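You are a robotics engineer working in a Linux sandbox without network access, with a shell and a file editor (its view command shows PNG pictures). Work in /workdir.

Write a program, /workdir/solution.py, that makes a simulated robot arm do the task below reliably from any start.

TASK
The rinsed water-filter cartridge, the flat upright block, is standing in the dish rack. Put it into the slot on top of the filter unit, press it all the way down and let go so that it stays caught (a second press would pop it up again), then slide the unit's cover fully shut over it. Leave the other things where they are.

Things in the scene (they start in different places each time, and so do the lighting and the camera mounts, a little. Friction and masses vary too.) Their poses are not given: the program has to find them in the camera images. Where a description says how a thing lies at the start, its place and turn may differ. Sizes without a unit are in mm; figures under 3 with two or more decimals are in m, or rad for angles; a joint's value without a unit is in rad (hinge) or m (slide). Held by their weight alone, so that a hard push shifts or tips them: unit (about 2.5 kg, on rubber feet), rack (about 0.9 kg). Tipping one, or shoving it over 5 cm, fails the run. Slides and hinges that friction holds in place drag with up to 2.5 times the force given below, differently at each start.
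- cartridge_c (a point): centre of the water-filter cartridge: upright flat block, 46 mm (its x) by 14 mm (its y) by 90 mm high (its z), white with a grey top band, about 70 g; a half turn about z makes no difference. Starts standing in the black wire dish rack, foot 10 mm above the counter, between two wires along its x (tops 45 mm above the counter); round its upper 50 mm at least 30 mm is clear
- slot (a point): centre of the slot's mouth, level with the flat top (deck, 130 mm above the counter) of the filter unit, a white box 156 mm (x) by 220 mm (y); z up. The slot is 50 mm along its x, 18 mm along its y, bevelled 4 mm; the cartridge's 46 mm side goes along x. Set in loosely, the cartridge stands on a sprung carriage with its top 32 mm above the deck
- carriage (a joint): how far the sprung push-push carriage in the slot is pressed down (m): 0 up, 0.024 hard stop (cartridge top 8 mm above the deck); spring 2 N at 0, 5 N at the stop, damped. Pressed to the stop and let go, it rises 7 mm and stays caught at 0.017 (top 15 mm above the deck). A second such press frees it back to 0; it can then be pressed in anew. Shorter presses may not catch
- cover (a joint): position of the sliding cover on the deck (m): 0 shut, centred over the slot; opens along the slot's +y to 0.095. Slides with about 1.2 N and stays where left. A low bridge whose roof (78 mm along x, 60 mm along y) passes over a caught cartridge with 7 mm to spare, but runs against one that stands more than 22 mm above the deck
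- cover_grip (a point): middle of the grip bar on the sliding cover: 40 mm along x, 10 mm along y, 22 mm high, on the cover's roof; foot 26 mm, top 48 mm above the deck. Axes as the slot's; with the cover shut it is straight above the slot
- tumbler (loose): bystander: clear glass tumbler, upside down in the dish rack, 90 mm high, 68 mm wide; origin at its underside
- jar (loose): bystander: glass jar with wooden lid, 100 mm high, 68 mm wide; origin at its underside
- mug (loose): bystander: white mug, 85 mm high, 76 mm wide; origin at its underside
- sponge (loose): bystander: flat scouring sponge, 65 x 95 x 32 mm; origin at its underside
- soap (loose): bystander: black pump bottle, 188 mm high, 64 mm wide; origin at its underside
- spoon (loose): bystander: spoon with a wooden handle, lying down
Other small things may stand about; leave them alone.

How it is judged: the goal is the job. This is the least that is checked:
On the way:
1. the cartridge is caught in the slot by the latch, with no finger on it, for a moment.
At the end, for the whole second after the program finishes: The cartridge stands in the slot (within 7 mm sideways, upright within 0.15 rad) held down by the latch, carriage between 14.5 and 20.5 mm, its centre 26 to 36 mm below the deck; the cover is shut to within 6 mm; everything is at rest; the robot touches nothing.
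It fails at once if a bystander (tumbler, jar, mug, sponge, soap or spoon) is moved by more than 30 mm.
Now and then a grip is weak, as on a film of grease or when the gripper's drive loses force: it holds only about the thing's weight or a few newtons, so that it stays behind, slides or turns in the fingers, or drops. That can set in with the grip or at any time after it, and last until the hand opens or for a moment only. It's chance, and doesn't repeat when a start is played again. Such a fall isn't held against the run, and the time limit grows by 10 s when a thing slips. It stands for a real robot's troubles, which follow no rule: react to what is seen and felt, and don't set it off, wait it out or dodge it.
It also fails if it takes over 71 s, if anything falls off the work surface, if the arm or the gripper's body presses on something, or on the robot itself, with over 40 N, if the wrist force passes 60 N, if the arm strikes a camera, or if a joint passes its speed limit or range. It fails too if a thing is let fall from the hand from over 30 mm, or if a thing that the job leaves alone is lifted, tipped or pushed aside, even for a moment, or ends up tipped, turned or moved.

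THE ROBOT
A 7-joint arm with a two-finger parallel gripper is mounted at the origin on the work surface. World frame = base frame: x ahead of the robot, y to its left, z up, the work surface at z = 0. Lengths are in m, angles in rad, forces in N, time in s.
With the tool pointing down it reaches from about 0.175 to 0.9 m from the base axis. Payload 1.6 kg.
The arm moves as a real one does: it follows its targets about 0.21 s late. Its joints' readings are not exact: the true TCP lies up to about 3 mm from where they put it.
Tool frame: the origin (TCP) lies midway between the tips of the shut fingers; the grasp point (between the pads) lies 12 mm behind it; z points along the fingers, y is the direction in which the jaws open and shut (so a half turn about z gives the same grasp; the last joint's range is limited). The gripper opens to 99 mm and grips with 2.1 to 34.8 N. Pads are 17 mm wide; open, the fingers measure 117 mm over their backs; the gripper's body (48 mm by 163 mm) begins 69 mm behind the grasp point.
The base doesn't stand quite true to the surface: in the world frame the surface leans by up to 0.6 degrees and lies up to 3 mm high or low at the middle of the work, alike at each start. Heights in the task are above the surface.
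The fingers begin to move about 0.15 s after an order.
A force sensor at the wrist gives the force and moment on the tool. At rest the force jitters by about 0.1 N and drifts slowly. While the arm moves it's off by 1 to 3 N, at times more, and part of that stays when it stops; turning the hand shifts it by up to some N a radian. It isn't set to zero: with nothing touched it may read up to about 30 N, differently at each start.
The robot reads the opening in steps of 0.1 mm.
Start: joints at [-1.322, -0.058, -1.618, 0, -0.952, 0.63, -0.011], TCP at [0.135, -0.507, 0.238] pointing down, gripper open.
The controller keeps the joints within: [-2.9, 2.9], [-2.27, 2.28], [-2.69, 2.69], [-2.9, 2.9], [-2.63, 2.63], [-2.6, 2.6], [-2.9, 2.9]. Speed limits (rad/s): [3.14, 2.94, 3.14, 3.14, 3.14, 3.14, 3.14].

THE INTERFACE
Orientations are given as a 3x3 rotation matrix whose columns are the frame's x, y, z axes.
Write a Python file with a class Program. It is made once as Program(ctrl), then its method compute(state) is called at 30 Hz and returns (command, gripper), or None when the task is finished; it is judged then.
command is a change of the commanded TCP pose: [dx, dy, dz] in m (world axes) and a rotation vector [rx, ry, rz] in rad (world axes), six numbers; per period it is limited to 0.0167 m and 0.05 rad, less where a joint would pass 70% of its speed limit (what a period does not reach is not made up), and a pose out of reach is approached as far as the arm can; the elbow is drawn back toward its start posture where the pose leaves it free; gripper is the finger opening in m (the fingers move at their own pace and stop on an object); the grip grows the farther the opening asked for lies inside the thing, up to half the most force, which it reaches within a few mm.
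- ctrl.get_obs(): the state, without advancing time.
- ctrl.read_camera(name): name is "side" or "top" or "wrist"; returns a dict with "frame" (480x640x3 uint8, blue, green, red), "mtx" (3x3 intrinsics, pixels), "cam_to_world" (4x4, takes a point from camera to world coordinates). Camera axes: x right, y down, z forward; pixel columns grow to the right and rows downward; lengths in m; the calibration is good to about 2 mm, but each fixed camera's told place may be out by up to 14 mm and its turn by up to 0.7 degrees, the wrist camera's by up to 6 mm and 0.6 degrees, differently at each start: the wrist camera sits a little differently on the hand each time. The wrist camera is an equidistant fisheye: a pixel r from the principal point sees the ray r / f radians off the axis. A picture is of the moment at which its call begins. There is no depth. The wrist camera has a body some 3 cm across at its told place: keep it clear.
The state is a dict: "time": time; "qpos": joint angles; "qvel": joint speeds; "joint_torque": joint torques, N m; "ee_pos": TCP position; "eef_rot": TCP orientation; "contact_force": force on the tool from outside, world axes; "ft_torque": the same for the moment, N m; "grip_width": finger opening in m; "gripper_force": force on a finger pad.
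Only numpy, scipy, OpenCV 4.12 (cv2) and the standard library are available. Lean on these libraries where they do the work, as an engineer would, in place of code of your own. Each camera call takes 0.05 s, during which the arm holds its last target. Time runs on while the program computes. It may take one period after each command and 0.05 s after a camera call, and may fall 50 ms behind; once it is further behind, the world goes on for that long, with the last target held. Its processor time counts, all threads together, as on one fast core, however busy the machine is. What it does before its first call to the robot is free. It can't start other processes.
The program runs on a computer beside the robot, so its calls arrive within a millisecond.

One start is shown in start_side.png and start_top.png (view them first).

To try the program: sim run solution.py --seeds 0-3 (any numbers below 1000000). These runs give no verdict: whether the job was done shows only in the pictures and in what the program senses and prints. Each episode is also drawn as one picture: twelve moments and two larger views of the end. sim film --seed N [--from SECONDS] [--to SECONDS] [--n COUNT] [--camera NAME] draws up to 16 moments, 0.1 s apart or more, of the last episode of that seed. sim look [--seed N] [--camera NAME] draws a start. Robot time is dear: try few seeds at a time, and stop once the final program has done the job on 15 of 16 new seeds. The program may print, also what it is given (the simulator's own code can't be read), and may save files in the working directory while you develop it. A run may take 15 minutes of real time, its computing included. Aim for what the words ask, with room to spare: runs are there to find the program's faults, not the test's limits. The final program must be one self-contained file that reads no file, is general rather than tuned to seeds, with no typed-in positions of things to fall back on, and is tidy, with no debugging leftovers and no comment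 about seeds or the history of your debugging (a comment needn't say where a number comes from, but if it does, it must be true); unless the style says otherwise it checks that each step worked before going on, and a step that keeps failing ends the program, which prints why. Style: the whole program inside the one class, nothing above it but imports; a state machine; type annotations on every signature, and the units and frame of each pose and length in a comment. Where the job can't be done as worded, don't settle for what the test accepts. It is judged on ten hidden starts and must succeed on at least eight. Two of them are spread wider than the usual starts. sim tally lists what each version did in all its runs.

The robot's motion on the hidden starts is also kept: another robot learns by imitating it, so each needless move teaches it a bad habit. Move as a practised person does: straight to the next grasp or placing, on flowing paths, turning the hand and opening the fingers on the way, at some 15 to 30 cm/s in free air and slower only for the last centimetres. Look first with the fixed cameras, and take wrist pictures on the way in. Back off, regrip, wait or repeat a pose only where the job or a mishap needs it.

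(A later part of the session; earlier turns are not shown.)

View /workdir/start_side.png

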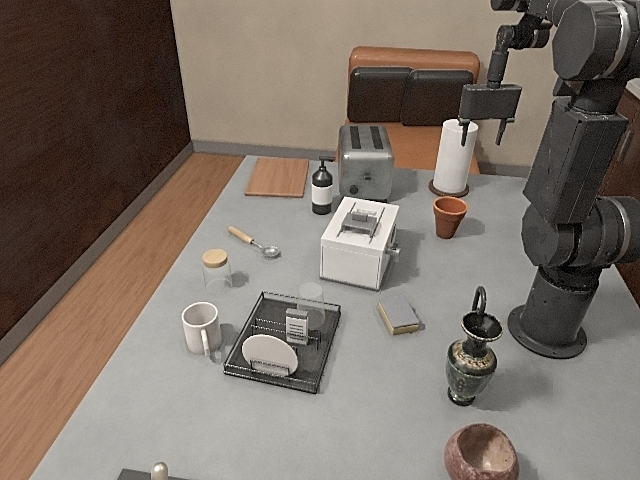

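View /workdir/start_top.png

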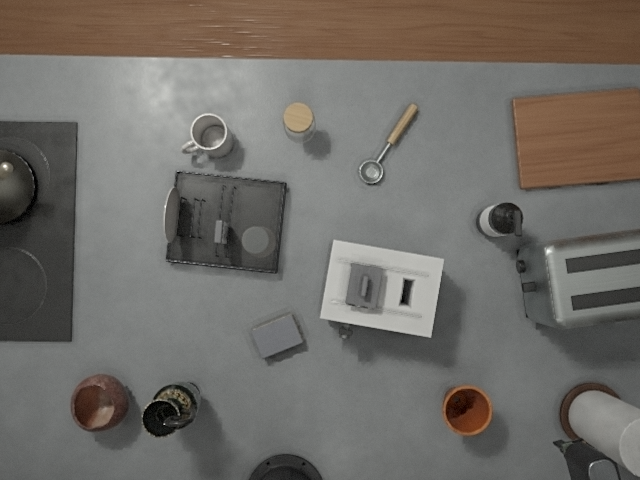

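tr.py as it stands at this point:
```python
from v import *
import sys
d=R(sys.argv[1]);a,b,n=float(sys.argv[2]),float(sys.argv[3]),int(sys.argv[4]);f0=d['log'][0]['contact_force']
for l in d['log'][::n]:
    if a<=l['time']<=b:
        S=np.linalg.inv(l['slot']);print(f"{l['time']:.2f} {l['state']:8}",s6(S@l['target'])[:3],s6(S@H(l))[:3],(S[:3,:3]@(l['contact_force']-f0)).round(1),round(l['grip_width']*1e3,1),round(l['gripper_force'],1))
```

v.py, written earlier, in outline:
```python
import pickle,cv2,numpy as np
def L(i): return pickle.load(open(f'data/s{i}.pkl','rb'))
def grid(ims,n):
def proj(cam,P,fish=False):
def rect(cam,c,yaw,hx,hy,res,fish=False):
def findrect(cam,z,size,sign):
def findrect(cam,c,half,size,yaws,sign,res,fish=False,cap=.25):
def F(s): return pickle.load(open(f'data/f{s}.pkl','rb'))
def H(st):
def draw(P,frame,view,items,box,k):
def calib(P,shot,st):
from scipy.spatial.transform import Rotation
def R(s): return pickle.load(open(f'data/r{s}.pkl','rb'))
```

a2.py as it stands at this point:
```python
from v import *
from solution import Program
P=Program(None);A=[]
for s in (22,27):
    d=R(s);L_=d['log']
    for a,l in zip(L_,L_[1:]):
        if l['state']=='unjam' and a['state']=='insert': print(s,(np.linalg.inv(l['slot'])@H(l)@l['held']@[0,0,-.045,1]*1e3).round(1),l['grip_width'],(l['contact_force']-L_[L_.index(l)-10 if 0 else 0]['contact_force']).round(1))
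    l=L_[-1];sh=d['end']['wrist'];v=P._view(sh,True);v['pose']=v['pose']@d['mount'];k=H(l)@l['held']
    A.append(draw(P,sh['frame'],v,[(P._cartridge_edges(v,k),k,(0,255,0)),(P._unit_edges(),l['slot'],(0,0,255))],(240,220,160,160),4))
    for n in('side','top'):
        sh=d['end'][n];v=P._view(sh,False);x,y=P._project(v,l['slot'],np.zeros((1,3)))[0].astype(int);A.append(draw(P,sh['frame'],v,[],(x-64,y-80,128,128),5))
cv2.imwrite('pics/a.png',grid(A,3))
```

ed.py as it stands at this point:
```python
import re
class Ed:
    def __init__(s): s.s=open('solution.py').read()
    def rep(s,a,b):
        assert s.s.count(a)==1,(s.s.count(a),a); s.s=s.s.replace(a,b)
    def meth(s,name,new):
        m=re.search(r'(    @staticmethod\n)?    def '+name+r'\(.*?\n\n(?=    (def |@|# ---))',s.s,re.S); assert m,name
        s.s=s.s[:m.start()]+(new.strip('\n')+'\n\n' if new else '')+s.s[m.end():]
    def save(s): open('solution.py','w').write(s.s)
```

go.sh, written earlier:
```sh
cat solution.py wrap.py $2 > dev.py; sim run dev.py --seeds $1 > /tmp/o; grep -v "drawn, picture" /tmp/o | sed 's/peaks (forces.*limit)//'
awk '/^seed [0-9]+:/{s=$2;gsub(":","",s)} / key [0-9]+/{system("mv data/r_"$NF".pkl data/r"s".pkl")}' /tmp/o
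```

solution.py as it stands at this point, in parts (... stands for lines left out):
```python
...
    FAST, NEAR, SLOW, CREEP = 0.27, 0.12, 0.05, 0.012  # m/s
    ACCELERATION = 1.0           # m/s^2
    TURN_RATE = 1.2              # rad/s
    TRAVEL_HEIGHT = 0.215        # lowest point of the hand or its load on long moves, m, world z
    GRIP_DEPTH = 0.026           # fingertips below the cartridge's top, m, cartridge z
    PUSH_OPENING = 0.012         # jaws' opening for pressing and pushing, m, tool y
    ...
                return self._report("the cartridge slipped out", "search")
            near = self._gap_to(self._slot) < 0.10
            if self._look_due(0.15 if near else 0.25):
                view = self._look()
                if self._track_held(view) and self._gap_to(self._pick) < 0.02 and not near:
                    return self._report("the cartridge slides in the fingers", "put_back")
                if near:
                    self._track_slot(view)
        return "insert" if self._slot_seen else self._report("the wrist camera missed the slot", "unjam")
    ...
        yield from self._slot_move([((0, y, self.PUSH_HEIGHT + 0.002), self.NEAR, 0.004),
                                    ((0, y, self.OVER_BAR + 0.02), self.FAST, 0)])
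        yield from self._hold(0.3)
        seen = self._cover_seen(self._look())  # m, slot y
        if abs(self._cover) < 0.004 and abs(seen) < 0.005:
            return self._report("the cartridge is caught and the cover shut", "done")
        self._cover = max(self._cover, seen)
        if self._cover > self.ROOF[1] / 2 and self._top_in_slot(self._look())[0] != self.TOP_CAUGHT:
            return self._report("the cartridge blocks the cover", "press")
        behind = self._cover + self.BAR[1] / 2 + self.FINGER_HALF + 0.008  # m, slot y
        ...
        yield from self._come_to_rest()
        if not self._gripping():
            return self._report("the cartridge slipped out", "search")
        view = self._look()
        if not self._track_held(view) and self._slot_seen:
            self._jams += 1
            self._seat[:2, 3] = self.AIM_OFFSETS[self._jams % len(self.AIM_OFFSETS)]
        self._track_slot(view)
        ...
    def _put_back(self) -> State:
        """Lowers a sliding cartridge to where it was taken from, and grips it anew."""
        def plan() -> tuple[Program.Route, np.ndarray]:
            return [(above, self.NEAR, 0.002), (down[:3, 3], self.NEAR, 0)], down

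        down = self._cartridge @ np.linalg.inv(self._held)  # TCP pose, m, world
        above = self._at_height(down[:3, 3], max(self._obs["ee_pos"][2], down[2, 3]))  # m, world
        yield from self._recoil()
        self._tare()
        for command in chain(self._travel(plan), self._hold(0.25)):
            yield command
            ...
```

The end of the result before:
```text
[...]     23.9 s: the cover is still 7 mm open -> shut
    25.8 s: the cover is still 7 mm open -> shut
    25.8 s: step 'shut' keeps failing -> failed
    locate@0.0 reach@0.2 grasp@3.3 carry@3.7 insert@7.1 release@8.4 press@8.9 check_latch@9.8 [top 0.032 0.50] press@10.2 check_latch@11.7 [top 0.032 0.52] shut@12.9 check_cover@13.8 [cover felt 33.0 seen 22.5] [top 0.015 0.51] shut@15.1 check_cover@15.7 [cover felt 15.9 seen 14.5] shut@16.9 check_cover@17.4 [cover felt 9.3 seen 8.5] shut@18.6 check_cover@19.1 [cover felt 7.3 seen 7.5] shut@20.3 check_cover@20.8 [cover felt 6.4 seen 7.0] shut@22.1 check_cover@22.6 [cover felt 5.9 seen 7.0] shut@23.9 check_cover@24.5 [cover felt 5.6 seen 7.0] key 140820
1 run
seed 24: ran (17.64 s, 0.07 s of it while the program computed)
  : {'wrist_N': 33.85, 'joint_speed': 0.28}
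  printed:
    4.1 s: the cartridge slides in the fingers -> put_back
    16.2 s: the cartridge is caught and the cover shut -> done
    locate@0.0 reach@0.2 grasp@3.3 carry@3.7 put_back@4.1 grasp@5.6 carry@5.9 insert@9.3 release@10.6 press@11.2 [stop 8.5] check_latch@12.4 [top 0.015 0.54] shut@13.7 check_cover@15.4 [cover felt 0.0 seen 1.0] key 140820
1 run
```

```bash
cd /workdir; sh go.sh 24 latch.py | tail -2; python3 tr.py 24 13.2 14.3 2; cat > a2.py <<'E'
from v import *
from solution import Program
class C:
    def read_camera(s,n): return s.p['shot']
    def get_obs(s): return s.p['obs']
c=C();P=Program(c);A=[]
for s in (24,22,27):
  d=R(s);P._mount=d['mount'];S=d['log'][-1]['slot'];P._slot=S
  for p in [p for p in d['pics'] if p['state']=='check_cover'][:4]:
    c.p=p;P._obs=p['obs'];v=P._look();P._track_slot(v);print(s,s6(np.linalg.inv(S)@P._slot));A.append(draw(P,p['shot']['frame'],v,[(P._unit_edges(),S,(0,255,0))],(170,60,300,300),2))
cv2.imwrite('pics/a.png',grid(A,3))
E
python3 a2.py
```

View /workdir/pics/a.png

```text
    locate@0.0 reach@0.2 grasp@3.3 carry@3.7 insert@7.1 release@8.4 press@8.9 check_latch@9.8 [top 0.032 0.50] press@10.2 check_latch@11.7 [top 0.032 0.52] shut@12.9 check_cover@13.8 [cover felt 33.0 seen 22.5] [top 0.015 0.51] shut@15.1 check_cover@15.7 [cover felt 15.9 seen 14.5] shut@16.9 check_cover@17.4 [cover felt 9.3 seen 8.5] shut@18.6 check_cover@19.1 [cover felt 7.3 seen 7.5] shut@20.3 check_cover@20.8 [cover felt 6.4 seen 7.0] shut@22.1 check_cover@22.6 [cover felt 5.9 seen 7.0] shut@23.9 check_cover@24.5 [cover felt 5.6 seen 7.0] key 140820
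1 run
13.26 shut     [ 0.  73.4 33.2] [-0.  99.5 33.3] [-0.1  0.4 -0.1] 12.0 0.0
13.32 shut     [ 0.  65.4 33.4] [ 0.2 92.8 33.7] [-0.6  2.5 -3. ] 12.0 1.3
13.39 shut     [ 0.  57.4 33.5] [ 0.2 85.7 34.1] [-0.2  3.1 -3.1] 12.0 1.4
13.46 shut     [ 0.  49.4 33.6] [ 0.2 77.7 34.2] [ 0.9  2.5 -2.8] 12.0 1.4
13.53 shut     [ 0.  41.4 33.7] [ 0.3 69.7 34.2] [ 0.8  3.3 -3.2] 12.0 1.4
13.59 shut     [ 0.  33.4 33.8] [ 0.3 61.7 34.1] [ 0.   2.8 -2.8] 12.0 1.4
13.66 shut     [ 0.  25.4 33.9] [ 0.3 53.5 34.1] [ 0.5  2.8 -3.3] 12.0 1.4
13.72 shut     [ 0.3 34.  34. ] [ 0.5 46.  34.1] [-3.9 15.  -4.9] 12.0 8.4
13.79 check_cover [ 0.5 46.  35.2] [ 1.1 40.9 34.3] [ 1.7  8.9 -7.6] 12.0 4.3
13.86 check_cover [ 0.4 46.  40.8] [ 0.4 34.7 34.6] [ 1.   1.3 -3.1] 12.0 1.6
13.93 check_cover [ 0.3 46.  50.8] [ 0.1 35.6 35.8] [-0.7 -0.2  0. ] 12.0 0.0
13.99 check_cover [ 0.2 45.9 62.6] [ 0.4 39.4 37.3] [-0.2  0.2 -0.3] 12.0 0.0
14.06 check_cover [ 0.1 45.9 71.5] [ 0.5 42.3 40.8] [ 0.   0.2 -0.6] 12.0 0.0
14.12 check_cover [ 0.  45.9 77.5] [ 0.2 43.6 47.5] [-0.4  0.2 -0.3] 12.0 0.0
14.19 check_cover [-0.  45.9 80. ] [ 0.4 44.6 56.7] [ 0.4  0.7 -0.2] 12.0 0.0
14.26 check_cover [-0.  45.9 80. ] [ 0.9 45.6 66.1] [-0.1  0.6  0.2] 12.0 0.0
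24 [ -0.5 -11.9   0.3  -0.   -0.   -0.3]
24 [ -0.5 -12.    0.2  -0.   -0.   -0.3]
24 [ -0.1 -23.7   0.   -0.   -0.   -0.2]
24 [  0.2 -25.9   0.2  -0.   -0.   -0.1]
22 [ 0.   0.   0.1 -0.   0.   0. ]
27 [ 0.2 -0.3 -0.9 -0.  -0.   0.2]
```

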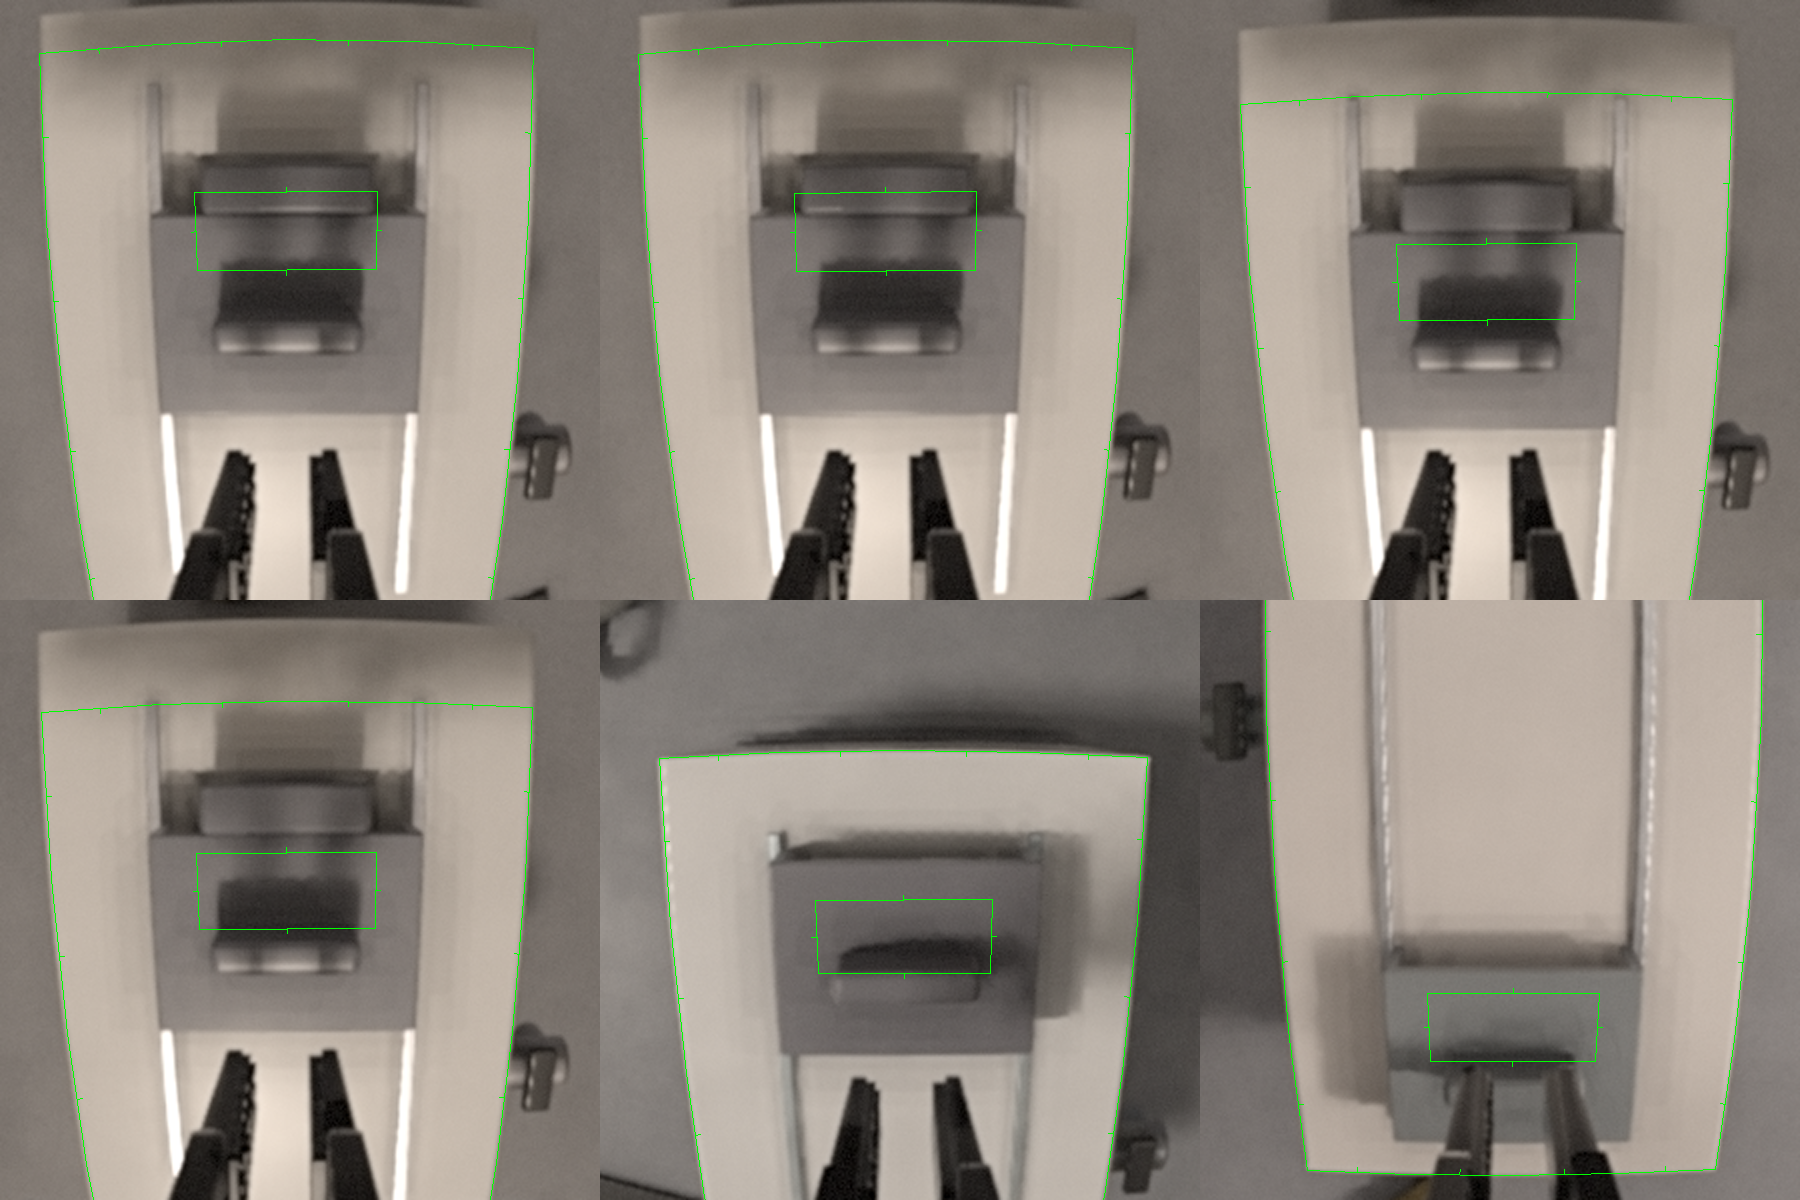

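```bash
cd /workdir; cat > e8.py <<'E'
from ed import Ed
e=Ed()
e.rep('''        seen = self._cover_seen(self._look())  # m, slot y
''','''        view = self._look()
        self._track_slot(view)  # a blocked cover takes the unit along
        seen = self._cover_seen(view)  # m, slot y
''')
e.rep('''        if self._cover > self.ROOF[1] / 2 and self._top_in_slot(self._look())[0]''','''        if self._cover > self.ROOF[1] / 2 and self._top_in_slot(view)[0]''')
e.rep("return [(above, self.NEAR, 0.002), (down[:3, 3], self.NEAR, 0)], down","""return [(above, self.NEAR, 0.002), (close, self.NEAR, 0.002), (down[:3, 3], 0.03, 0)], down""")
e.rep('''down[2, 3]))  # m, world
''','''down[2, 3]))  # m, world
        close = self._at_height(above, min(above[2], down[2, 3] + self.GRIP_DEPTH))    # m, world
''')
e.rep("TRAVEL_HEIGHT = 0.215        # lowest point of the hand or its load on long moves, m, world z","TRAVEL_HEIGHT = 0.22         # TCP of the empty hand on long moves, m, world z")
e.save()
E
python3 e8.py; sh go.sh 24 latch.py; sh go.sh 24 slide.py; sed -n 1,480p solution.py
```

```bash
cd /workdir; sleep 1; wc -l solution.py; awk 'length>120{print FILENAME": "FNR": "length}' solution.py; sed -n 380,620p solution.py
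```

```text
seed 24: ran (26.57 s, 0.08 s of it while the program computed)
  : {'wrist_N': 13.59, 'joint_speed': 0.28}
  printed:
    10.3 s: the latch did not catch -> press
    15.1 s: the cover is still 34 mm open -> shut
    16.7 s: the cover is still 34 mm open -> shut
    18.4 s: the cover is still 33 mm open -> shut
    20.0 s: the cover is still 34 mm open -> shut
    21.8 s: the cover is still 33 mm open -> shut
    23.4 s: the cover is still 34 mm open -> shut
    25.1 s: the cover is still 32 mm open -> shut
    25.1 s: step 'shut' keeps failing -> failed
    locate@0.0 reach@0.2 grasp@3.4 carry@3.7 insert@7.1 release@8.4 press@9.0 check_latch@9.8 [top 0.032 0.52] press@10.3 check_latch@11.8 [top 0.032 0.52] shut@12.9 check_cover@13.8 [cover felt 33.0 seen 34.0] [top 0.015 0.35] shut@15.1 check_cover@15.4 [cover felt 32.6 seen 34.5] [top 0.015 0.37] shut@16.7 check_cover@17.1 [cover felt 30.7 seen 33.0] [top 0.015 0.35] shut@18.4 check_cover@18.8 [cover felt 32.4 seen 34.5] [top 0.015 0.38] shut@20.0 check_cover@20.5 [cover felt 30.7 seen 33.5] [top 0.015 0.37] shut@21.8 check_cover@22.2 [cover felt 32.4 seen 34.5] [top 0.015 0.39] shut@23.4 check_cover@23.9 [cover felt 30.7 seen 31.5] [top 0.015 0.39] key 140820
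1 run
seed 24: ran (17.67 s, 0.07 s of it while the program computed)
  : {'wrist_N': 23.27, 'joint_speed': 0.28}
  printed:
    4.1 s: the cartridge slides in the fingers -> put_back
    16.2 s: the cartridge is caught and the cover shut -> done
    locate@0.0 reach@0.2 grasp@3.4 carry@3.7 put_back@4.1 grasp@5.6 carry@6.0 insert@9.3 release@10.7 press@11.2 [stop 8.3] check_latch@12.4 [top 0.015 0.56] shut@13.8 check_cover@15.4 [cover felt 0.1 seen 0.5] key 140820
1 run
from collections.abc import Callable, Generator, Iterator, Sequence
from itertools import chain, product
from operator import itemgetter
from typing import Any

import cv2
import numpy as np
from numpy.typing import ArrayLike
from scipy.spatial.transform import Rotation


class Program:
    """Puts the filter cartridge into its slot, latches it and shuts the cover.

    A state machine: locate -> reach -> grasp -> carry -> insert -> press -> check_latch
    -> shut -> check_cover -> done. Each state is a generator that yields one arm command
    per period and returns the name of the next state.

    Lengths are in m, angles in rad, forces in N and times in s. A pose is a 4x4 matrix,
    in the world frame unless its comment names another. The other frames are:
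      tool:      origin at the TCP, z along the fingers, y along the jaws' travel
      slot:      origin in the slot's mouth, z up, the cover opens along +y
      cartridge: origin at its centre, x along its width, z toward the grey band
    An edge model has one row per straight edge: start (3), end (3), leeway. The picture
    should be brighter on the edge's left; leeway is what the opposite contrast is worth
    (1: just as much, -1: it counts against the match).
    """

    State = Generator[np.ndarray, None, str]
    View = dict[str, Any]
    Route = list[tuple[np.ndarray, float, float]]  # point (m, world), speed to it (m/s), corner radius (m)

    # The scene
    CARTRIDGE = np.array([0.046, 0.014, 0.090])  # size, m, cartridge frame
    OUTLINE = np.array([0.0445, 0.013, 0.090])   # the box that its rounded edges look like, likewise
    BAND = 0.012                 # height of the grey band, m, cartridge z
    STRIPE = (0.030, 0.004)      # a printed stripe, m, cartridge x and z
    STRIPE_LEVELS = (-0.03, -0.02, -0.01, 0.0, 0.01)  # m, cartridge z
    RACK = (0.204, 0.246)        # dark outline of the rack from above, m, along its own x and y
    RACK_FLOOR = 0.010           # m, world z
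    DECK = (0.156, 0.220)        # m, slot x and y
    DECK_MIDDLE = 0.050          # m, slot y
    DECK_HEIGHT = 0.130          # m, world z
    MOUTH = (0.057, 0.025)       # the slot's visible rim, m, slot x and y
    TOP_LOOSE, TOP_CAUGHT, TOP_STOP = 0.032, 0.015, 0.008  # the cartridge's top, m, slot z
    ROOF, ROOF_HEIGHT = (0.078, 0.060), 0.026              # the cover's roof, m, slot x, y and z
    BAR, BAR_HEIGHT = (0.040, 0.010), 0.048                # its grip bar, m, slot x, y and z
    COVER_TRAVEL = 0.095         # m, slot y

    # The robot
    FINGER = 1e-3 * np.array([   # a finger's outline in the wrist camera, m, tool frame, jaws shut
        [7.5, 0, -27.2], [6.8, 0, -2.2], [-6.8, 0, -2.2], [-7.5, 4.7, 0],
        [-7.5, 6.5, 0], [-8.5, 7.8, -38], [-8.5, 13, -38]])
    OPEN = 0.099                 # the jaws' widest opening, m, tool y
    FINGER_HALF = 0.008          # half a fingertip's width, m, tool x
    GRASP_POINT = 0.012          # m behind the TCP, tool z
    BODY = (0.048, 0.163, 0.081)  # the gripper body's size and its distance behind the TCP, m, tool frame
    CAMERA = (-0.083, 0, -0.150)  # the wrist camera's place, m, tool frame
    BODY_ROW = 362               # the gripper's body hides the wrist picture from this pixel row on
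    REACH = (0.175, 0.9)         # m from the base axis, world

    # The motion
    PERIOD = 1 / 30
    FAST, NEAR, SLOW, CREEP = 0.27, 0.12, 0.05, 0.012  # m/s
    ACCELERATION = 1.0           # m/s^2
    TURN_RATE = 1.2              # rad/s
    TRAVEL_HEIGHT = 0.22         # TCP of the empty hand on long moves, m, world z
    GRIP_DEPTH = 0.026           # fingertips below the cartridge's top, m, cartridge z
    PUSH_OPENING = 0.012         # jaws' opening for pressing and pushing, m, tool y
    WIDE, NARROW = 0.026, 0.012  # jaws' play round the cartridge when reaching and letting go, m, tool y
    SLANT = 0.78                 # the most that the hand leans over the deck, rad
    LAY_PLACE = -0.038           # centre of a cartridge laid on the deck for a new grip, m, slot y
    SEARCH_HEIGHT = 0.28         # TCP, m, world z
    OVER_BAR, PUSH_HEIGHT = 0.060, 0.034  # TCP passing over the bar and pushing it, m, slot z
    AIM_OFFSETS = (              # tried in turn after jams, m, slot x and y
        (0, 0), (0, 0.0025), (0, -0.0025), (0.0025, 0), (-0.0025, 0), (0, 0.005), (0, -0.005))
    BLOCKED = 9.0                # N, well above the carriage's spring
    MAX_VISITS = 7               # a state that is needed more often than this keeps failing

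    def __init__(self, ctrl: Any) -> None:
        cv2.setNumThreads(1)
        self._ctrl = ctrl
        self._states = {
            "locate": self._locate, "reach": self._reach, "grasp": self._grasp, "carry": self._carry,
            "insert": self._insert, "release": self._release, "press": self._press,
            "check_latch": self._check_latch, "shut": self._shut, "check_cover": self._check_cover,
            "unjam": self._unjam, "put_back": self._put_back, "search": self._search, "lay_down": self._lay_down}
        self._machine = self._run()
        self._obs: dict[str, Any] = {}
        self._target = np.eye(4)       # commanded TCP pose, m, world
        self._velocity = np.zeros(3)   # of the commanded TCP, m/s, world
        self._spin = np.zeros(3)       # of the commanded TCP, rad/s, world
        self._opening = self.OPEN      # commanded opening, m, tool y
        self._force = np.zeros(3)      # smoothed wrist force, N, world
        self._rest = np.zeros(3)       # its value with nothing touched, N, world
        self._stepped = self._looked = 0.0  # times of the last command and the last wrist picture
        self._mount = np.eye(4)        # true pose of the wrist camera, m, in its told frame
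        self._mounts: list[np.ndarray] = []  # its single measurements
        self._slot = np.eye(4)         # m, world
        self._cartridge = np.eye(4)    # where it stands or last stood, m, world
        self._rack = np.eye(4)         # its middle, m, world
        self._pick = np.eye(4)         # TCP pose at the last grasp, m, world
        self._held = np.eye(4)         # pose of the gripped cartridge, m, tool frame
        self._helds: list[np.ndarray] = []  # its measurements since it last moved
        self._seat = np.eye(4)         # where the cartridge's foot is aimed, m, slot frame
        self._cover = self.COVER_TRAVEL  # m, slot y
        self._jams = self._misses = 0  # failed insertions and failed reaches so far
        self._slot_seen = False        # whether the wrist camera has found the slot

    def compute(self, state: dict[str, Any]) -> tuple[np.ndarray, float] | None:
        self._obs = state
        self._force += 0.5 * (state["contact_force"] - self._force)
        command = next(self._machine, None)
        return None if command is None else (command, min(self._opening, self.OPEN))

    def _run(self) -> Iterator[np.ndarray]:
        self._target = self._hand()
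        name, visits = "locate", dict.fromkeys(self._states, 0)
        while name in self._states:
            visits[name] += 1
            if visits[name] > self.MAX_VISITS:
                name = self._report(f"step '{name}' keeps failing", "failed")
            else:
                name = yield from self._states[name]()

    def _report(self, finding: str, following: str) -> str:
        print(f"{self._obs['time']:.1f} s: {finding} -> {following}")
        return following

    # ------------------------------------------------------------------ states

    def _locate(self) -> State:
        """Finds the unit and the cartridge in the top camera, and the wrist camera's true place."""
        shot = self._ctrl.read_camera("top")
        view = self._view(shot, False)
        for thing, found in (("unit", self._find_unit(view)), ("cartridge", self._find_in_rack(view)),
                             ("fingers", self._calibrate_wrist())):
            if not found:
                yield from self._hold(0.1)
                return self._report(f"cannot see the {thing}", "locate")
        return "reach"

    def _reach(self) -> State:
        """Brings the open fingers round the cartridge, looking on the way in."""
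        if not self._choose_grip():
            return self._report("the cartridge lies too close to the unit to be gripped", "failed")
        rough, sightings = self._cartridge, []  # poses, m, world
        in_place = self._standing() and np.linalg.norm(rough[:2, 3] - self._rack[:2, 3]) < self.RACK[0] / 2
        height = min(self.TRAVEL_HEIGHT, self._target[2, 3] - 0.01)  # m, world z

        def plan() -> tuple[Program.Route, np.ndarray]:
            grasp = self._cartridge @ np.linalg.inv(self._held)  # TCP pose, m, world
            point = grasp[:3, 3]
            return [(self._at_height(point, height), self.FAST, 0.04),
                    (point + [0, 0, self.GRIP_DEPTH + 0.008], 0.18 if in_place else 0.04, 0.005),
                    (point, 0.08 if in_place else 0.03, 0)], grasp

        for command in self._travel(plan):
            yield command
            if self._gap_to(rough) > 0.12:
                if len(self._mounts) < 5 and self._look_due(0.3):
                    self._calibrate_wrist()
                continue
            self._opening = self._held_width() + self.WIDE
            if self._gap_to(rough) < 0.09 and len(sightings) < 5 and self._look_due(0.15):
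                pose, score = self._find_near(self._look(), rough)
                if score > 0.4:
                    sightings.append((pose, score))
                    self._cartridge = self._consensus(sightings)
            close = self._target[2, 3] < self._cartridge[2, 3] + 0.065
            if not close and (in_place or self._target[2, 3] > height - 0.02):
                self._tare()
            blocked = self._load()[2] > (self.BLOCKED if in_place else 5.0)
            if blocked or (close and not sightings and self._gap_to(rough) < 0.03):
                self._misses += 1
                yield from self._recoil()
                return self._report("the cartridge is " + ("obstructed" if blocked else "not seen there"), "search")
        return "grasp"

    def _grasp(self) -> State:
        """Shuts the jaws and checks that they stop at the cartridge's width."""
        self._opening = max(self._held_width() - 0.016, 0.0)
        yield from self._hold(0.3)
        width = np.inf  # m, tool y
        for command in self._hold(1.0):
            if width - self._obs["grip_width"] < 0.0003:
                break
            width = self._obs["grip_width"]
            yield command
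        if not self._gripping():
            self._misses += 1
            return self._report("the jaws missed the cartridge", "search")
        self._pick, self._helds = self._target.copy(), []
        return "carry" if -self._held[2, 2] > np.cos(self.SLANT + 0.05) else "lay_down"

    def _carry(self) -> State:
        """Takes the cartridge to above the slot, watching it in the fingers."""
        self._seat = self._choose_seat()
        lift = self._at_height(self._target[:3, 3], self._over_slot(self.BAR_HEIGHT + 0.022)[2, 3])  # m, world

        def plan() -> tuple[Program.Route, np.ndarray]:
            above = self._over_slot(0.015)  # TCP pose, m, world
            return [(lift, self.FAST, 0.04), (self._over_slot(self.BAR_HEIGHT + 0.020)[:3, 3], self.FAST, 0.025),
                    (above[:3, 3], self.NEAR, 0)], above

        for command in self._travel(plan, turn_leg=1, end_speed=self.SLOW):
            yield command
            if not self._gripping():
                return self._report("the cartridge slipped out", "search")
            near = self._gap_to(self._slot) < 0.10
            if self._look_due(0.15 if near else 0.25):
                view = self._look()
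                if self._track_held(view) and self._gap_to(self._pick) < 0.02 and not near:
                    return self._report("the cartridge slides in the fingers", "put_back")
                if near:
                    self._track_slot(view)
        return "insert" if self._slot_seen else self._report("the wrist camera missed the slot", "unjam")

    def _insert(self) -> State:
        """Eases the cartridge through the slot's mouth and lowers it onto the carriage."""
        def plan() -> tuple[Program.Route, np.ndarray]:
            seated = self._over_slot(self.TOP_LOOSE - self.CARTRIDGE[2])  # TCP pose, m, world
            seated[2, 3] = max(seated[2, 3], self._slot[2, 3] + 0.004 + self.FINGER_HALF * abs(seated[2, 0]))
            return [(self._over_slot(0.001)[:3, 3], self.SLOW, 0.002), (self._over_slot(-0.012)[:3, 3], 0.03, 0.002),
                    (seated[:3, 3], self.NEAR, 0)], seated

        for command in self._travel(plan):
            yield command
            foot = self._in_slot_frame(self._held @ self._pose((0, 0, -self.CARTRIDGE[2] / 2)))[2]  # m, slot z
            if not self._gripping():
                yield from self._recoil()
                return self._report("the cartridge slipped out", "release" if foot < -0.015 else "search")
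            if foot > 0.008:
                self._tare()
            elif self._load()[2] > (4.0 if foot > -0.012 else self.BLOCKED):
                yield from self._recoil()
                return self._report("the cartridge sticks", "release" if foot < -0.035 else "unjam")
        yield from self._hold(0.1)
        return "release"

    def _release(self) -> State:
        """Lets go, and brings the fingertips together as they rise past the cartridge's top."""
        self._opening = self._held_width() + self.NARROW
        yield from self._hold(0.15)
        clear = self._target.copy()  # TCP pose, m, world
        clear[2, 3] = self._slot[2, 3] + self.TOP_LOOSE + 0.010 + self.FINGER_HALF * abs(clear[2, 0])
        yield from self._move_to(clear, self.FAST)
        for command in self._hold(1.5):
            if self._obs["ee_pos"][2] > clear[2, 3] - 0.012:
                self._opening = self.PUSH_OPENING
                return "press"
            yield command
        return self._report("the hand does not come free of the cartridge", "release")

    def _press(self) -> State:
        """Presses on the cartridge's top until the carriage's hard stop is felt."""
        y = min(0.0, self._cover - self.ROOF[1] / 2 - self.FINGER_HALF - 0.003)  # clear of the cover, m, slot y
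        route = [((0, y, self.TOP_STOP + 0.003), self.SLOW, 0), ((0, y, self.TOP_STOP - 0.009), self.CREEP, 0)]
        if self._gap_to(self._slot) > 0.006 or self._turn_to(self._along_slot())[1] > 0.08:
            route = [((0, y, self.OVER_BAR), self.FAST, 0.005), ((0, y, self.TOP_LOOSE + 0.008), self.NEAR, 0)] + route
        for command in self._slot_move(route):
            yield command
            height = self._in_slot_frame()[2]  # m, slot z
            if height > self.TOP_LOOSE + 0.004:
                self._tare()
            elif self._load()[2] > self.BLOCKED:
                yield from self._recoil()
                if abs(height - self.TOP_STOP) < 0.0045:
                    return "check_latch"
                break
        return self._report("the carriage's stop was not felt", "search")

    def _check_latch(self) -> State:
        """Goes over the cover's bar and down behind it, seeing on the way that the cartridge stays down."""
        behind = self._cover + self.BAR[1] / 2 + self.FINGER_HALF + 0.008  # m, slot y
        checked = False
        _, y, z = self._in_slot_frame()
        for command in self._slot_move([
                ((0, y, max(z, self.TOP_CAUGHT + 0.002)), self.SLOW, 0),
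                ((0, 0, self.OVER_BAR), self.FAST, 0.015), ((0, behind, self.OVER_BAR), self.FAST, 0.008),
                ((0, behind, self.PUSH_HEIGHT), self.NEAR, 0)]):
            yield command
            if not checked and self._in_slot_frame()[2] > self.BAR_HEIGHT:
                checked = True
                if self._top_in_slot(self._look())[0] != self.TOP_CAUGHT:
                    return self._report("the latch did not catch", "press")
        return "shut"

    def _shut(self) -> State:
        """Pushes the bar along until the cover stops."""
        touch = self.BAR[1] / 2 + self.FINGER_HALF  # the TCP behind the bar's middle, m, slot y
        self._tare()
        for command in self._slot_move([((0, touch + 0.004, self.PUSH_HEIGHT), self.NEAR, 0),
                                        ((0, touch - 0.008, self.PUSH_HEIGHT), self.CREEP, 0)]):
            yield command
            if self._load() @ self._slot[:3, 1] > 6.5:
                break
        self._cover = self._in_slot_frame()[1] - touch
        yield from self._recoil()
        return "check_cover"

    def _check_cover(self) -> State:
        """Takes the hand away, and accepts the cover if it both felt and looks shut."""
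        y = self._in_slot_frame()[1] + 0.005  # m, slot y
        yield from self._slot_move([((0, y, self.PUSH_HEIGHT + 0.002), self.NEAR, 0.004),
                                    ((0, y, self.OVER_BAR + 0.02), self.FAST, 0)])
        yield from self._hold(0.3)
        view = self._look()
        self._track_slot(view)  # a blocked cover takes the unit along
        seen = self._cover_seen(view)  # m, slot y
        if abs(self._cover) < 0.004 and abs(seen) < 0.005:
            return self._report("the cartridge is caught and the cover shut", "done")
        self._cover = max(self._cover, seen)
        if self._cover > self.ROOF[1] / 2 and self._top_in_slot(view)[0] != self.TOP_CAUGHT:
            return self._report("the cartridge blocks the cover", "press")
        behind = self._cover + self.BAR[1] / 2 + self.FINGER_HALF + 0.008  # m, slot y
        yield from self._slot_move([((0, behind, self.OVER_BAR), self.FAST, 0.005),
                                    ((0, behind, self.PUSH_HEIGHT), self.NEAR, 0)])
        return self._report(f"the cover is still {1000 * self._cover:.0f} mm open", "shut")

    def _unjam(self) -> State:
        """Lifts the cartridge off the bevel and looks again; unless it had slipped, aims a little aside."""
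        yield from self._move_to(self._over_slot(0.05), self.FAST)
        yield from self._come_to_rest()
        if not self._gripping():
            return self._report("the cartridge slipped out", "search")
        view = self._look()
        if not self._track_held(view) and self._slot_seen:
            self._jams += 1
            self._seat[:2, 3] = self.AIM_OFFSETS[self._jams % len(self.AIM_OFFSETS)]
        self._track_slot(view)
        yield from self._move_to(self._over_slot(0.015), self.NEAR)
        return "insert"

    def _put_back(self) -> State:
        """Lowers a sliding cartridge to where it was taken from, and grips it anew."""
        def plan() -> tuple[Program.Route, np.ndarray]:
            return [(above, self.NEAR, 0.002), (close, self.NEAR, 0.002), (down[:3, 3], 0.03, 0)], down

        down = self._cartridge @ np.linalg.inv(self._held)  # TCP pose, m, world
        above = self._at_height(down[:3, 3], max(self._obs["ee_pos"][2], down[2, 3]))  # m, world
        close = self._at_height(above, min(above[2], down[2, 3] + self.GRIP_DEPTH))    # m, world
        yield from self._recoil()
        self._tare()
        for command in chain(self._travel(plan), self._hold(0.25)):
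            yield command
            if self._load()[2] > 5.0 or not self._gripping():
                yield from self._recoil()
                break
        if not self._gripping() or self._obs["ee_pos"][2] > down[2, 3] + self.GRIP_DEPTH:
            return self._report("the cartridge did not get back to its place", "search")
        return (yield from self._regrip(self._pick))

    def _lay_down(self) -> State:
        """Lays a fallen cartridge on the deck, band toward the cover, to grip its top end at a slant."""
        face = np.abs(self._held[2, :2]).argmax()
        up = -np.sign(self._held[2, face]) * np.eye(3)[face]  # the side toward the hand, cartridge frame
        lay = self._pose((0, self.LAY_PLACE, self.CARTRIDGE[face] / 2))  # the cartridge's pose, m, slot frame
        lay[:3, :3] = np.cross((0, 0, 1), up), (0, 0, 1), up
        height = self.TRAVEL_HEIGHT + 0.04  # m, world z
        lift = self._at_height(self._target[:3, 3], height)  # m, world

        def plan() -> tuple[Program.Route, np.ndarray]:
            hand = self._slot @ lay @ np.linalg.inv(self._held)  # TCP pose, m, world
            point = hand[:3, 3]
            return [(lift, 0.18, 0.03), (self._at_height(point, height), self.FAST, 0.02),
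                    (point + [0, 0, 0.012], self.NEAR, 0.002), (point - [0, 0, 0.012], 0.02, 0)], hand

        for command in self._travel(plan, turn_leg=1):
            yield command
            if not self._gripping():
                return self._report("the cartridge slipped out", "search")
            if self._velocity[2] > -0.001 or self._obs["ee_pos"][2] > plan()[1][2, 3] + 0.02:
                self._tare()
                if self._look_due(0.3):
                    view = self._look()
                    self._track_held(view)
                    if self._gap_to(self._slot) < 0.10:
                        self._track_slot(view)
            elif self._load()[2] > 3.0:
                break
        yield from self._recoil()
        self._cartridge = self._slot @ lay
        tips = (0, self.LAY_PLACE + self.CARTRIDGE[2] / 2 - 0.020, max(lay[2, 3], 0.0075))  # m, slot frame
        upright = np.linalg.inv(self._slot) @ self._along_slot()  # TCP pose, m, slot frame
        return (yield from self._regrip(self._slot @ self._pose(tips, (-self.SLANT, 0, 0)) @ upright))

    def _regrip(self, hand: np.ndarray) -> State:
        """Opens the jaws round the resting cartridge and moves to a new TCP pose (m, world) on it."""
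        self._opening = self._held_width() + self.NARROW
        yield from self._hold(0.3)
        self._held = np.linalg.inv(hand) @ self._cartridge
        if hand[:3, 1] @ self._target[:3, 1] < 0.9:  # the jaws change sides, so they go over the cartridge
            over = self._pose((0, 0, 0.06))  # m, world
            yield from self._move_to(over @ self._target, self.FAST)
            self._opening = self._held_width() + self.NARROW
            yield from self._move_to(over @ hand, self.FAST)
        yield from chain(self._move_to(hand, 0.08), self._come_to_rest())
        self._held = np.linalg.inv(self._target) @ self._cartridge
        return "grasp"

    def _search(self) -> State:
        """Opens the hand and looks for the cartridge: below the hand, then round the unit and the rack."""
        self._opening = self._held_width() + self.NARROW
        yield from self._hold(0.25)
        at_slot = self._gap_to(self._slot) < 0.03
        hover = self._target.copy()  # TCP pose, m, world
        if self._gap_to(self._cartridge) < 0.03 and self._standing():
            hover[2, 3] = max(hover[2, 3], self._cartridge[2, 3] + 0.11)
            yield from chain(self._move_to(hover, self.FAST), self._hold(0.15))
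            pose, score = self._find_near(self._look(), self._cartridge)
            if score > 0.55:
                self._cartridge = pose
                return "reach"
        hover[2, 3] = self.SEARCH_HEIGHT
        yield from self._move_to(hover, self.FAST)
        self._opening = self.OPEN
        around = self._apply(self._slot, np.array([[0, -0.1, 0], [-0.15, 0.05, 0], [0, 0.25, 0], [0.13, 0.05, 0]]))
        for place in (hover[:3, 3], self._rack[:3, 3], *around):  # m, world
            hands = self._hands_at(self._at_height(place, self.SEARCH_HEIGHT), self._target[:3, 1] * [1, 1, 0])
            yield from chain(self._move_to(min(hands, key=self._effort), self.FAST), self._come_to_rest())
            view = self._look()
            sightings = [self._find_near(view, self._cartridge), *self._find_by_stripes(view),
                         *self._find_tipped(view), *self._find_on_edge(view)]
            pose, score = max(sightings, key=itemgetter(1))
            if score > 0.55:
                self._cartridge = pose
                return "reach"
            if at_slot and self._gap_to(self._slot) < 0.03:
                top, score = self._top_in_slot(view)
                if score > 0.35:
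                    self._opening = self.PUSH_OPENING
                    return "press" if top == self.TOP_LOOSE else "check_latch"
        return self._report("the cartridge is nowhere to be seen", "failed")

    # ------------------------------------------------------------------ grasp geometry

    def _held_jaws(self) -> np.ndarray:
        """The cartridge's axis (cartridge frame) that lies along the jaws' travel."""
        return np.eye(3)[np.abs(self._held[1, :3]).argmax()]

    def _held_width(self) -> float:
        """The cartridge's size between the pads, m, tool y."""
        return float(self._held_jaws() @ self.CARTRIDGE)

    def _gripping(self) -> bool:
        return abs(self._obs["grip_width"] - self._held_width()) < 0.005

    def _standing(self) -> bool:
        return self._cartridge[2, 2] > 0.95

    def _gap_to(self, pose: np.ndarray) -> float:
        """The level distance from the TCP to a pose, both in m, world."""
        return float(np.linalg.norm(self._obs["ee_pos"][:2] - pose[:2, 3]))

    def _hands_at(self, point: np.ndarray, jaws: np.ndarray) -> list[np.ndarray]:
        """The two most downward TCP poses at a point (m, world) with the jaws along a direction (world)."""
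        hands = [self._pose(point), self._pose(point)]
        for hand, sign in zip(hands, (1, -1)):
            y = sign * self._split(jaws)[0]
            x = self._split(np.cross(y, (0, 0, -1)))[0]
            hand[:3, :3] = np.column_stack([x, y, np.cross(x, y)])
        return hands

    def _along_slot(self) -> np.ndarray:
        """The handier downward TCP pose (m, world) at the slot with the jaws along it."""
        return min(self._hands_at(self._slot[:3, 3], self._slot[:3, 0]), key=self._effort)

    @staticmethod
    def _last_joint(hand: np.ndarray) -> float:
        """The last joint's angle at a TCP pose (m, world), taking the forearm as level."""
        hinge = np.cross([hand[0, 3], hand[1, 3], 0], hand[:3, 2])
        return float(np.arctan2(hinge @ hand[:3, 0], hinge @ hand[:3, 1]))

    def _twist(self, hand: np.ndarray) -> float:
        """The turn about the tool's z to a TCP pose (m, world), the way round that the last joint allows."""
        swing = np.arctan2(hand[1, 3], hand[0, 3]) - np.arctan2(self._target[1, 3], self._target[0, 3])
        return self._last_joint(hand) - self._last_joint(self._target) - swing

    def _effort(self, hand: np.ndarray) -> float:
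```

```text
1053 solution.py
solution.py: 518: 122
solution.py: 730: 123
solution.py: 743: 123
solution.py: 816: 121
solution.py: 983: 121
            elif self._load()[2] > 3.0:
                break
        yield from self._recoil()
        self._cartridge = self._slot @ lay
        tips = (0, self.LAY_PLACE + self.CARTRIDGE[2] / 2 - 0.020, max(lay[2, 3], 0.0075))  # m, slot frame
        upright = np.linalg.inv(self._slot) @ self._along_slot()  # TCP pose, m, slot frame
        return (yield from self._regrip(self._slot @ self._pose(tips, (-self.SLANT, 0, 0)) @ upright))

    def _regrip(self, hand: np.ndarray) -> State:
        """Opens the jaws round the resting cartridge and moves to a new TCP pose (m, world) on it."""
        self._opening = self._held_width() + self.NARROW
        yield from self._hold(0.3)
        self._held = np.linalg.inv(hand) @ self._cartridge
        if hand[:3, 1] @ self._target[:3, 1] < 0.9:  # the jaws change sides, so they go over the cartridge
            over = self._pose((0, 0, 0.06))  # m, world
            yield from self._move_to(over @ self._target, self.FAST)
            self._opening = self._held_width() + self.NARROW
            yield from self._move_to(over @ hand, self.FAST)
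        yield from chain(self._move_to(hand, 0.08), self._come_to_rest())
        self._held = np.linalg.inv(self._target) @ self._cartridge
        return "grasp"

    def _search(self) -> State:
        """Opens the hand and looks for the cartridge: below the hand, then round the unit and the rack."""
        self._opening = self._held_width() + self.NARROW
        yield from self._hold(0.25)
        at_slot = self._gap_to(self._slot) < 0.03
        hover = self._target.copy()  # TCP pose, m, world
        if self._gap_to(self._cartridge) < 0.03 and self._standing():
            hover[2, 3] = max(hover[2, 3], self._cartridge[2, 3] + 0.11)
            yield from chain(self._move_to(hover, self.FAST), self._hold(0.15))
            pose, score = self._find_near(self._look(), self._cartridge)
            if score > 0.55:
                self._cartridge = pose
                return "reach"
        hover[2, 3] = self.SEARCH_HEIGHT
        yield from self._move_to(hover, self.FAST)
        self._opening = self.OPEN
        around = self._apply(self._slot, np.array([[0, -0.1, 0], [-0.15, 0.05, 0], [0, 0.25, 0], [0.13, 0.05, 0]]))
        for place in (hover[:3, 3], self._rack[:3, 3], *around):  # m, world
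            hands = self._hands_at(self._at_height(place, self.SEARCH_HEIGHT), self._target[:3, 1] * [1, 1, 0])
            yield from chain(self._move_to(min(hands, key=self._effort), self.FAST), self._come_to_rest())
            view = self._look()
            sightings = [self._find_near(view, self._cartridge), *self._find_by_stripes(view),
                         *self._find_tipped(view), *self._find_on_edge(view)]
            pose, score = max(sightings, key=itemgetter(1))
            if score > 0.55:
                self._cartridge = pose
                return "reach"
            if at_slot and self._gap_to(self._slot) < 0.03:
                top, score = self._top_in_slot(view)
                if score > 0.35:
                    self._opening = self.PUSH_OPENING
                    return "press" if top == self.TOP_LOOSE else "check_latch"
        return self._report("the cartridge is nowhere to be seen", "failed")

    # ------------------------------------------------------------------ grasp geometry

    def _held_jaws(self) -> np.ndarray:
        """The cartridge's axis (cartridge frame) that lies along the jaws' travel."""
        return np.eye(3)[np.abs(self._held[1, :3]).argmax()]

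    def _held_width(self) -> float:
        """The cartridge's size between the pads, m, tool y."""
        return float(self._held_jaws() @ self.CARTRIDGE)

    def _gripping(self) -> bool:
        return abs(self._obs["grip_width"] - self._held_width()) < 0.005

    def _standing(self) -> bool:
        return self._cartridge[2, 2] > 0.95

    def _gap_to(self, pose: np.ndarray) -> float:
        """The level distance from the TCP to a pose, both in m, world."""
        return float(np.linalg.norm(self._obs["ee_pos"][:2] - pose[:2, 3]))

    def _hands_at(self, point: np.ndarray, jaws: np.ndarray) -> list[np.ndarray]:
        """The two most downward TCP poses at a point (m, world) with the jaws along a direction (world)."""
        hands = [self._pose(point), self._pose(point)]
        for hand, sign in zip(hands, (1, -1)):
            y = sign * self._split(jaws)[0]
            x = self._split(np.cross(y, (0, 0, -1)))[0]
            hand[:3, :3] = np.column_stack([x, y, np.cross(x, y)])
        return hands

    def _along_slot(self) -> np.ndarray:
        """The handier downward TCP pose (m, world) at the slot with the jaws along it."""
        return min(self._hands_at(self._slot[:3, 3], self._slot[:3, 0]), key=self._effort)

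    @staticmethod
    def _last_joint(hand: np.ndarray) -> float:
        """The last joint's angle at a TCP pose (m, world), taking the forearm as level."""
        hinge = np.cross([hand[0, 3], hand[1, 3], 0], hand[:3, 2])
        return float(np.arctan2(hinge @ hand[:3, 0], hinge @ hand[:3, 1]))

    def _twist(self, hand: np.ndarray) -> float:
        """The turn about the tool's z to a TCP pose (m, world), the way round that the last joint allows."""
        swing = np.arctan2(hand[1, 3], hand[0, 3]) - np.arctan2(self._target[1, 3], self._target[0, 3])
        return self._last_joint(hand) - self._last_joint(self._target) - swing

    def _effort(self, hand: np.ndarray) -> float:
        """The twist to a TCP pose (m, world), with a penalty near the last joint's limit."""
        return abs(self._twist(hand)) + 10 * (abs(self._last_joint(hand)) > 2.75)

    def _choose_grip(self) -> bool:
        """Sets the grip to take, if there is room for one: from above, and by choice on the narrow sides."""
        across, through, axis, centre = self._cartridge[:3].T  # directions and m, world
        raised = 1.0 if self._standing() else np.clip(axis[2] / 0.3 + (0, 1, -1)[self._misses % 3], -1, 1)
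        point = centre + axis * raised * (self.CARTRIDGE[2] / 2 - self.GRIP_DEPTH + 0.004)  # m, world
        ways = [(across, 0.004, 0)]  # the jaws' direction, fingertips past the point (m, tool z), cost
        if abs(across[2]) > 0.7:
            ways = [(through, -0.013, 0)]
        elif abs(axis[2]) < 0.2:
            ways.append((axis, 0.004, 8))
        options = []
        for (jaws, past, cost), lean in product(ways, (0, -0.4, 0.4)):
            for hand in self._hands_at(centre if jaws is axis else point, jaws):
                hand = hand @ self._pose((0, 0, past - self.FINGER_HALF * abs(lean)), (0, lean, 0))
                camera_over_foot = not self._standing() and hand[:3, 0] @ axis > 0.3
                if self._clear_of_unit(hand):
                    options.append((cost + 10 * abs(lean) + 2 * camera_over_foot + self._effort(hand), hand))
        if options:
            self._held = np.linalg.inv(min(options, key=itemgetter(0))[1]) @ self._cartridge
        return bool(options)

    def _clear_of_unit(self, hand: np.ndarray) -> bool:
        """Whether the gripper's body and the camera miss the unit and its cover at a TCP pose (m, world)."""
        body = self._grid(np.linspace(-0.5, 0.5, 3), np.linspace(-0.5, 0.5, 9), (-1, -2)) * self.BODY  # m, tool frame
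        camera = self._grid(*[(-0.015, 0.015)] * 3) + self.CAMERA                                      # m, tool frame
        x, y, z = self._apply(np.linalg.inv(self._slot) @ hand, np.vstack([body, camera])).T           # m, slot frame
        boxes = ((self.DECK, self.DECK_MIDDLE, 0.0), (self.ROOF, self._cover, self.BAR_HEIGHT))
        return all(np.max([abs(x) - size[0] / 2, abs(y - middle) - size[1] / 2, z - top], axis=0).min() > 0.01
                   for size, middle, top in boxes)

    def _choose_seat(self) -> np.ndarray:
        """The cartridge's handier half turn in the slot; a lowered camera has to stay over the deck."""
        seats = self._pose(turn=[(0, 0, 0), (0, 0, np.pi)])
        hands = seats @ np.linalg.inv(self._held)  # TCP poses, m, slot frame
        costs = [self._effort(self._slot @ hand) + 5 * ((hand @ self._pose(self.CAMERA))[1, 3] < -0.13) for hand in hands]
        return seats[np.argmin(costs)]

    def _over_slot(self, height: float) -> np.ndarray:
        """The TCP pose (m, world) that puts the held cartridge's foot at a height (m, slot z)."""
        return self._slot @ self._pose((0, 0, height + self.CARTRIDGE[2] / 2)) @ self._seat @ np.linalg.inv(self._held)

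    # ------------------------------------------------------------------ motion

    def _hand(self) -> np.ndarray:
        """The measured TCP pose, m, world."""
        pose = np.eye(4)
        pose[:3, :3], pose[:3, 3] = self._obs["eef_rot"], self._obs["ee_pos"]
        return pose

    def _in_slot_frame(self, part: np.ndarray = np.eye(4)) -> np.ndarray:
        """The measured position (m, slot frame) of the TCP, or of a pose in the tool frame (m)."""
        return (np.linalg.inv(self._slot) @ self._hand() @ part)[:3, 3]

    def _tare(self) -> None:
        self._rest = self._force.copy()

    def _load(self) -> np.ndarray:
        """The force on the tool since the last taring, N, world."""
        return self._force - self._rest

    def _recoil(self) -> Iterator[np.ndarray]:
        """Ends a push at once by drawing the target back to where the lagging arm is."""
        lead = self._target[:3, 3] - self._obs["ee_pos"]  # m, world
        periods = int(np.linalg.norm(lead) / 0.012) + 1
        for _ in self._hold(periods * self.PERIOD):
            self._target[:3, 3] -= lead / periods
            yield np.concatenate([-lead / periods, np.zeros(3)])

    def _move_to(self, hand: np.ndarray, speed: float) -> Iterator[np.ndarray]:
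        """Goes straight to a TCP pose (m, world)."""
        def plan() -> tuple[Program.Route, np.ndarray]:
            return [(hand[:3, 3], speed, 0)], hand

        return self._travel(plan)

    def _hold(self, duration: float) -> Iterator[np.ndarray]:
        self._velocity, self._spin = np.zeros(3), np.zeros(3)
        for _ in range(round(duration / self.PERIOD)):
            self._stepped = self._obs["time"]
            yield np.zeros(6)

    def _come_to_rest(self) -> Iterator[np.ndarray]:
        """Lets the free arm catch up, and writes off any motion that the controller cut short."""
        yield from self._hold(0.5)
        self._target = self._hand()

    def _slot_move(self, route: Sequence[tuple[ArrayLike, float, float]]) -> Iterator[np.ndarray]:
        """Follows a route whose points are in the slot frame (m), tool down and jaws along the slot."""
        hand = self._along_slot()

        def plan() -> tuple[Program.Route, np.ndarray]:
            return [((self._slot @ self._pose(point))[:3, 3], speed, radius) for point, speed, radius in route], hand

        return self._travel(plan)

    def _travel(self, plan: Callable[[], tuple[Route, np.ndarray]], turn_leg: int = 0,
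                end_speed: float = 0.0) -> Iterator[np.ndarray]:
        """Follows a route with rounded corners, turning the hand during one of its legs.

        plan gives the route and a pose with the final orientation. It is asked anew each
        period, so that what the camera sees on the way bends the path.
        """
        leg = 0
        while True:
            route, goal = plan()
            dt = float(np.clip(self._obs["time"] - self._stepped, self.PERIOD, 0.06))
            point, speed, radius = route[leg]
            heading, distance = self._split(point - self._target[:3, 3])
            axis, angle = self._turn_to(goal)
            last = leg == len(route) - 1
            exit_speed, lead = end_speed, 0.0  # lead: how far before the point the corner begins, m
            if not last:
                bend = np.linalg.norm(self._split(route[leg + 1][0] - point)[0] - heading) + 1e-6
                exit_speed = min(speed, route[leg + 1][1], np.sqrt(2 * self.ACCELERATION * (radius + 0.001) / bend))
                lead = exit_speed ** 2 * bend / (2 * self.ACCELERATION)
            if distance <= max(lead, exit_speed * dt, 0.0002) and (leg < turn_leg or angle < (0.02 if last else 0.3)):
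                if last:
                    return
                leg += 1
                continue
            braking = np.sqrt(exit_speed ** 2 + 1.2 * self.ACCELERATION * max(distance - lead - exit_speed * dt, 0))
            speed, rate = min(speed, braking, distance / dt), 0.0
            if leg >= turn_leg:
                speed = min(speed, distance * self.TURN_RATE / max(angle - 0.1, 1e-6))
                rate = min(self.TURN_RATE, angle / max(distance / route[leg][1], 0.15))
            self._velocity += self._limit(speed * heading - self._velocity, self.ACCELERATION * dt)
            self._spin += self._limit(rate * axis - self._spin, 6.0 * dt)
            step, turn = self._velocity * dt, self._limit(self._spin * dt, 0.04)
            self._target[:3, 3] += step
            self._target[:3, :3] = Rotation.from_rotvec(turn).as_matrix() @ self._target[:3, :3]
            self._stepped = self._obs["time"]
            yield np.concatenate([step, turn])

    def _turn_to(self, goal: np.ndarray) -> tuple[np.ndarray, float]:
        """The axis (world) and angle of the turn to a TCP pose (m, world)."""
        twist = self._twist(goal)
        if abs(twist) > 2.5:
```

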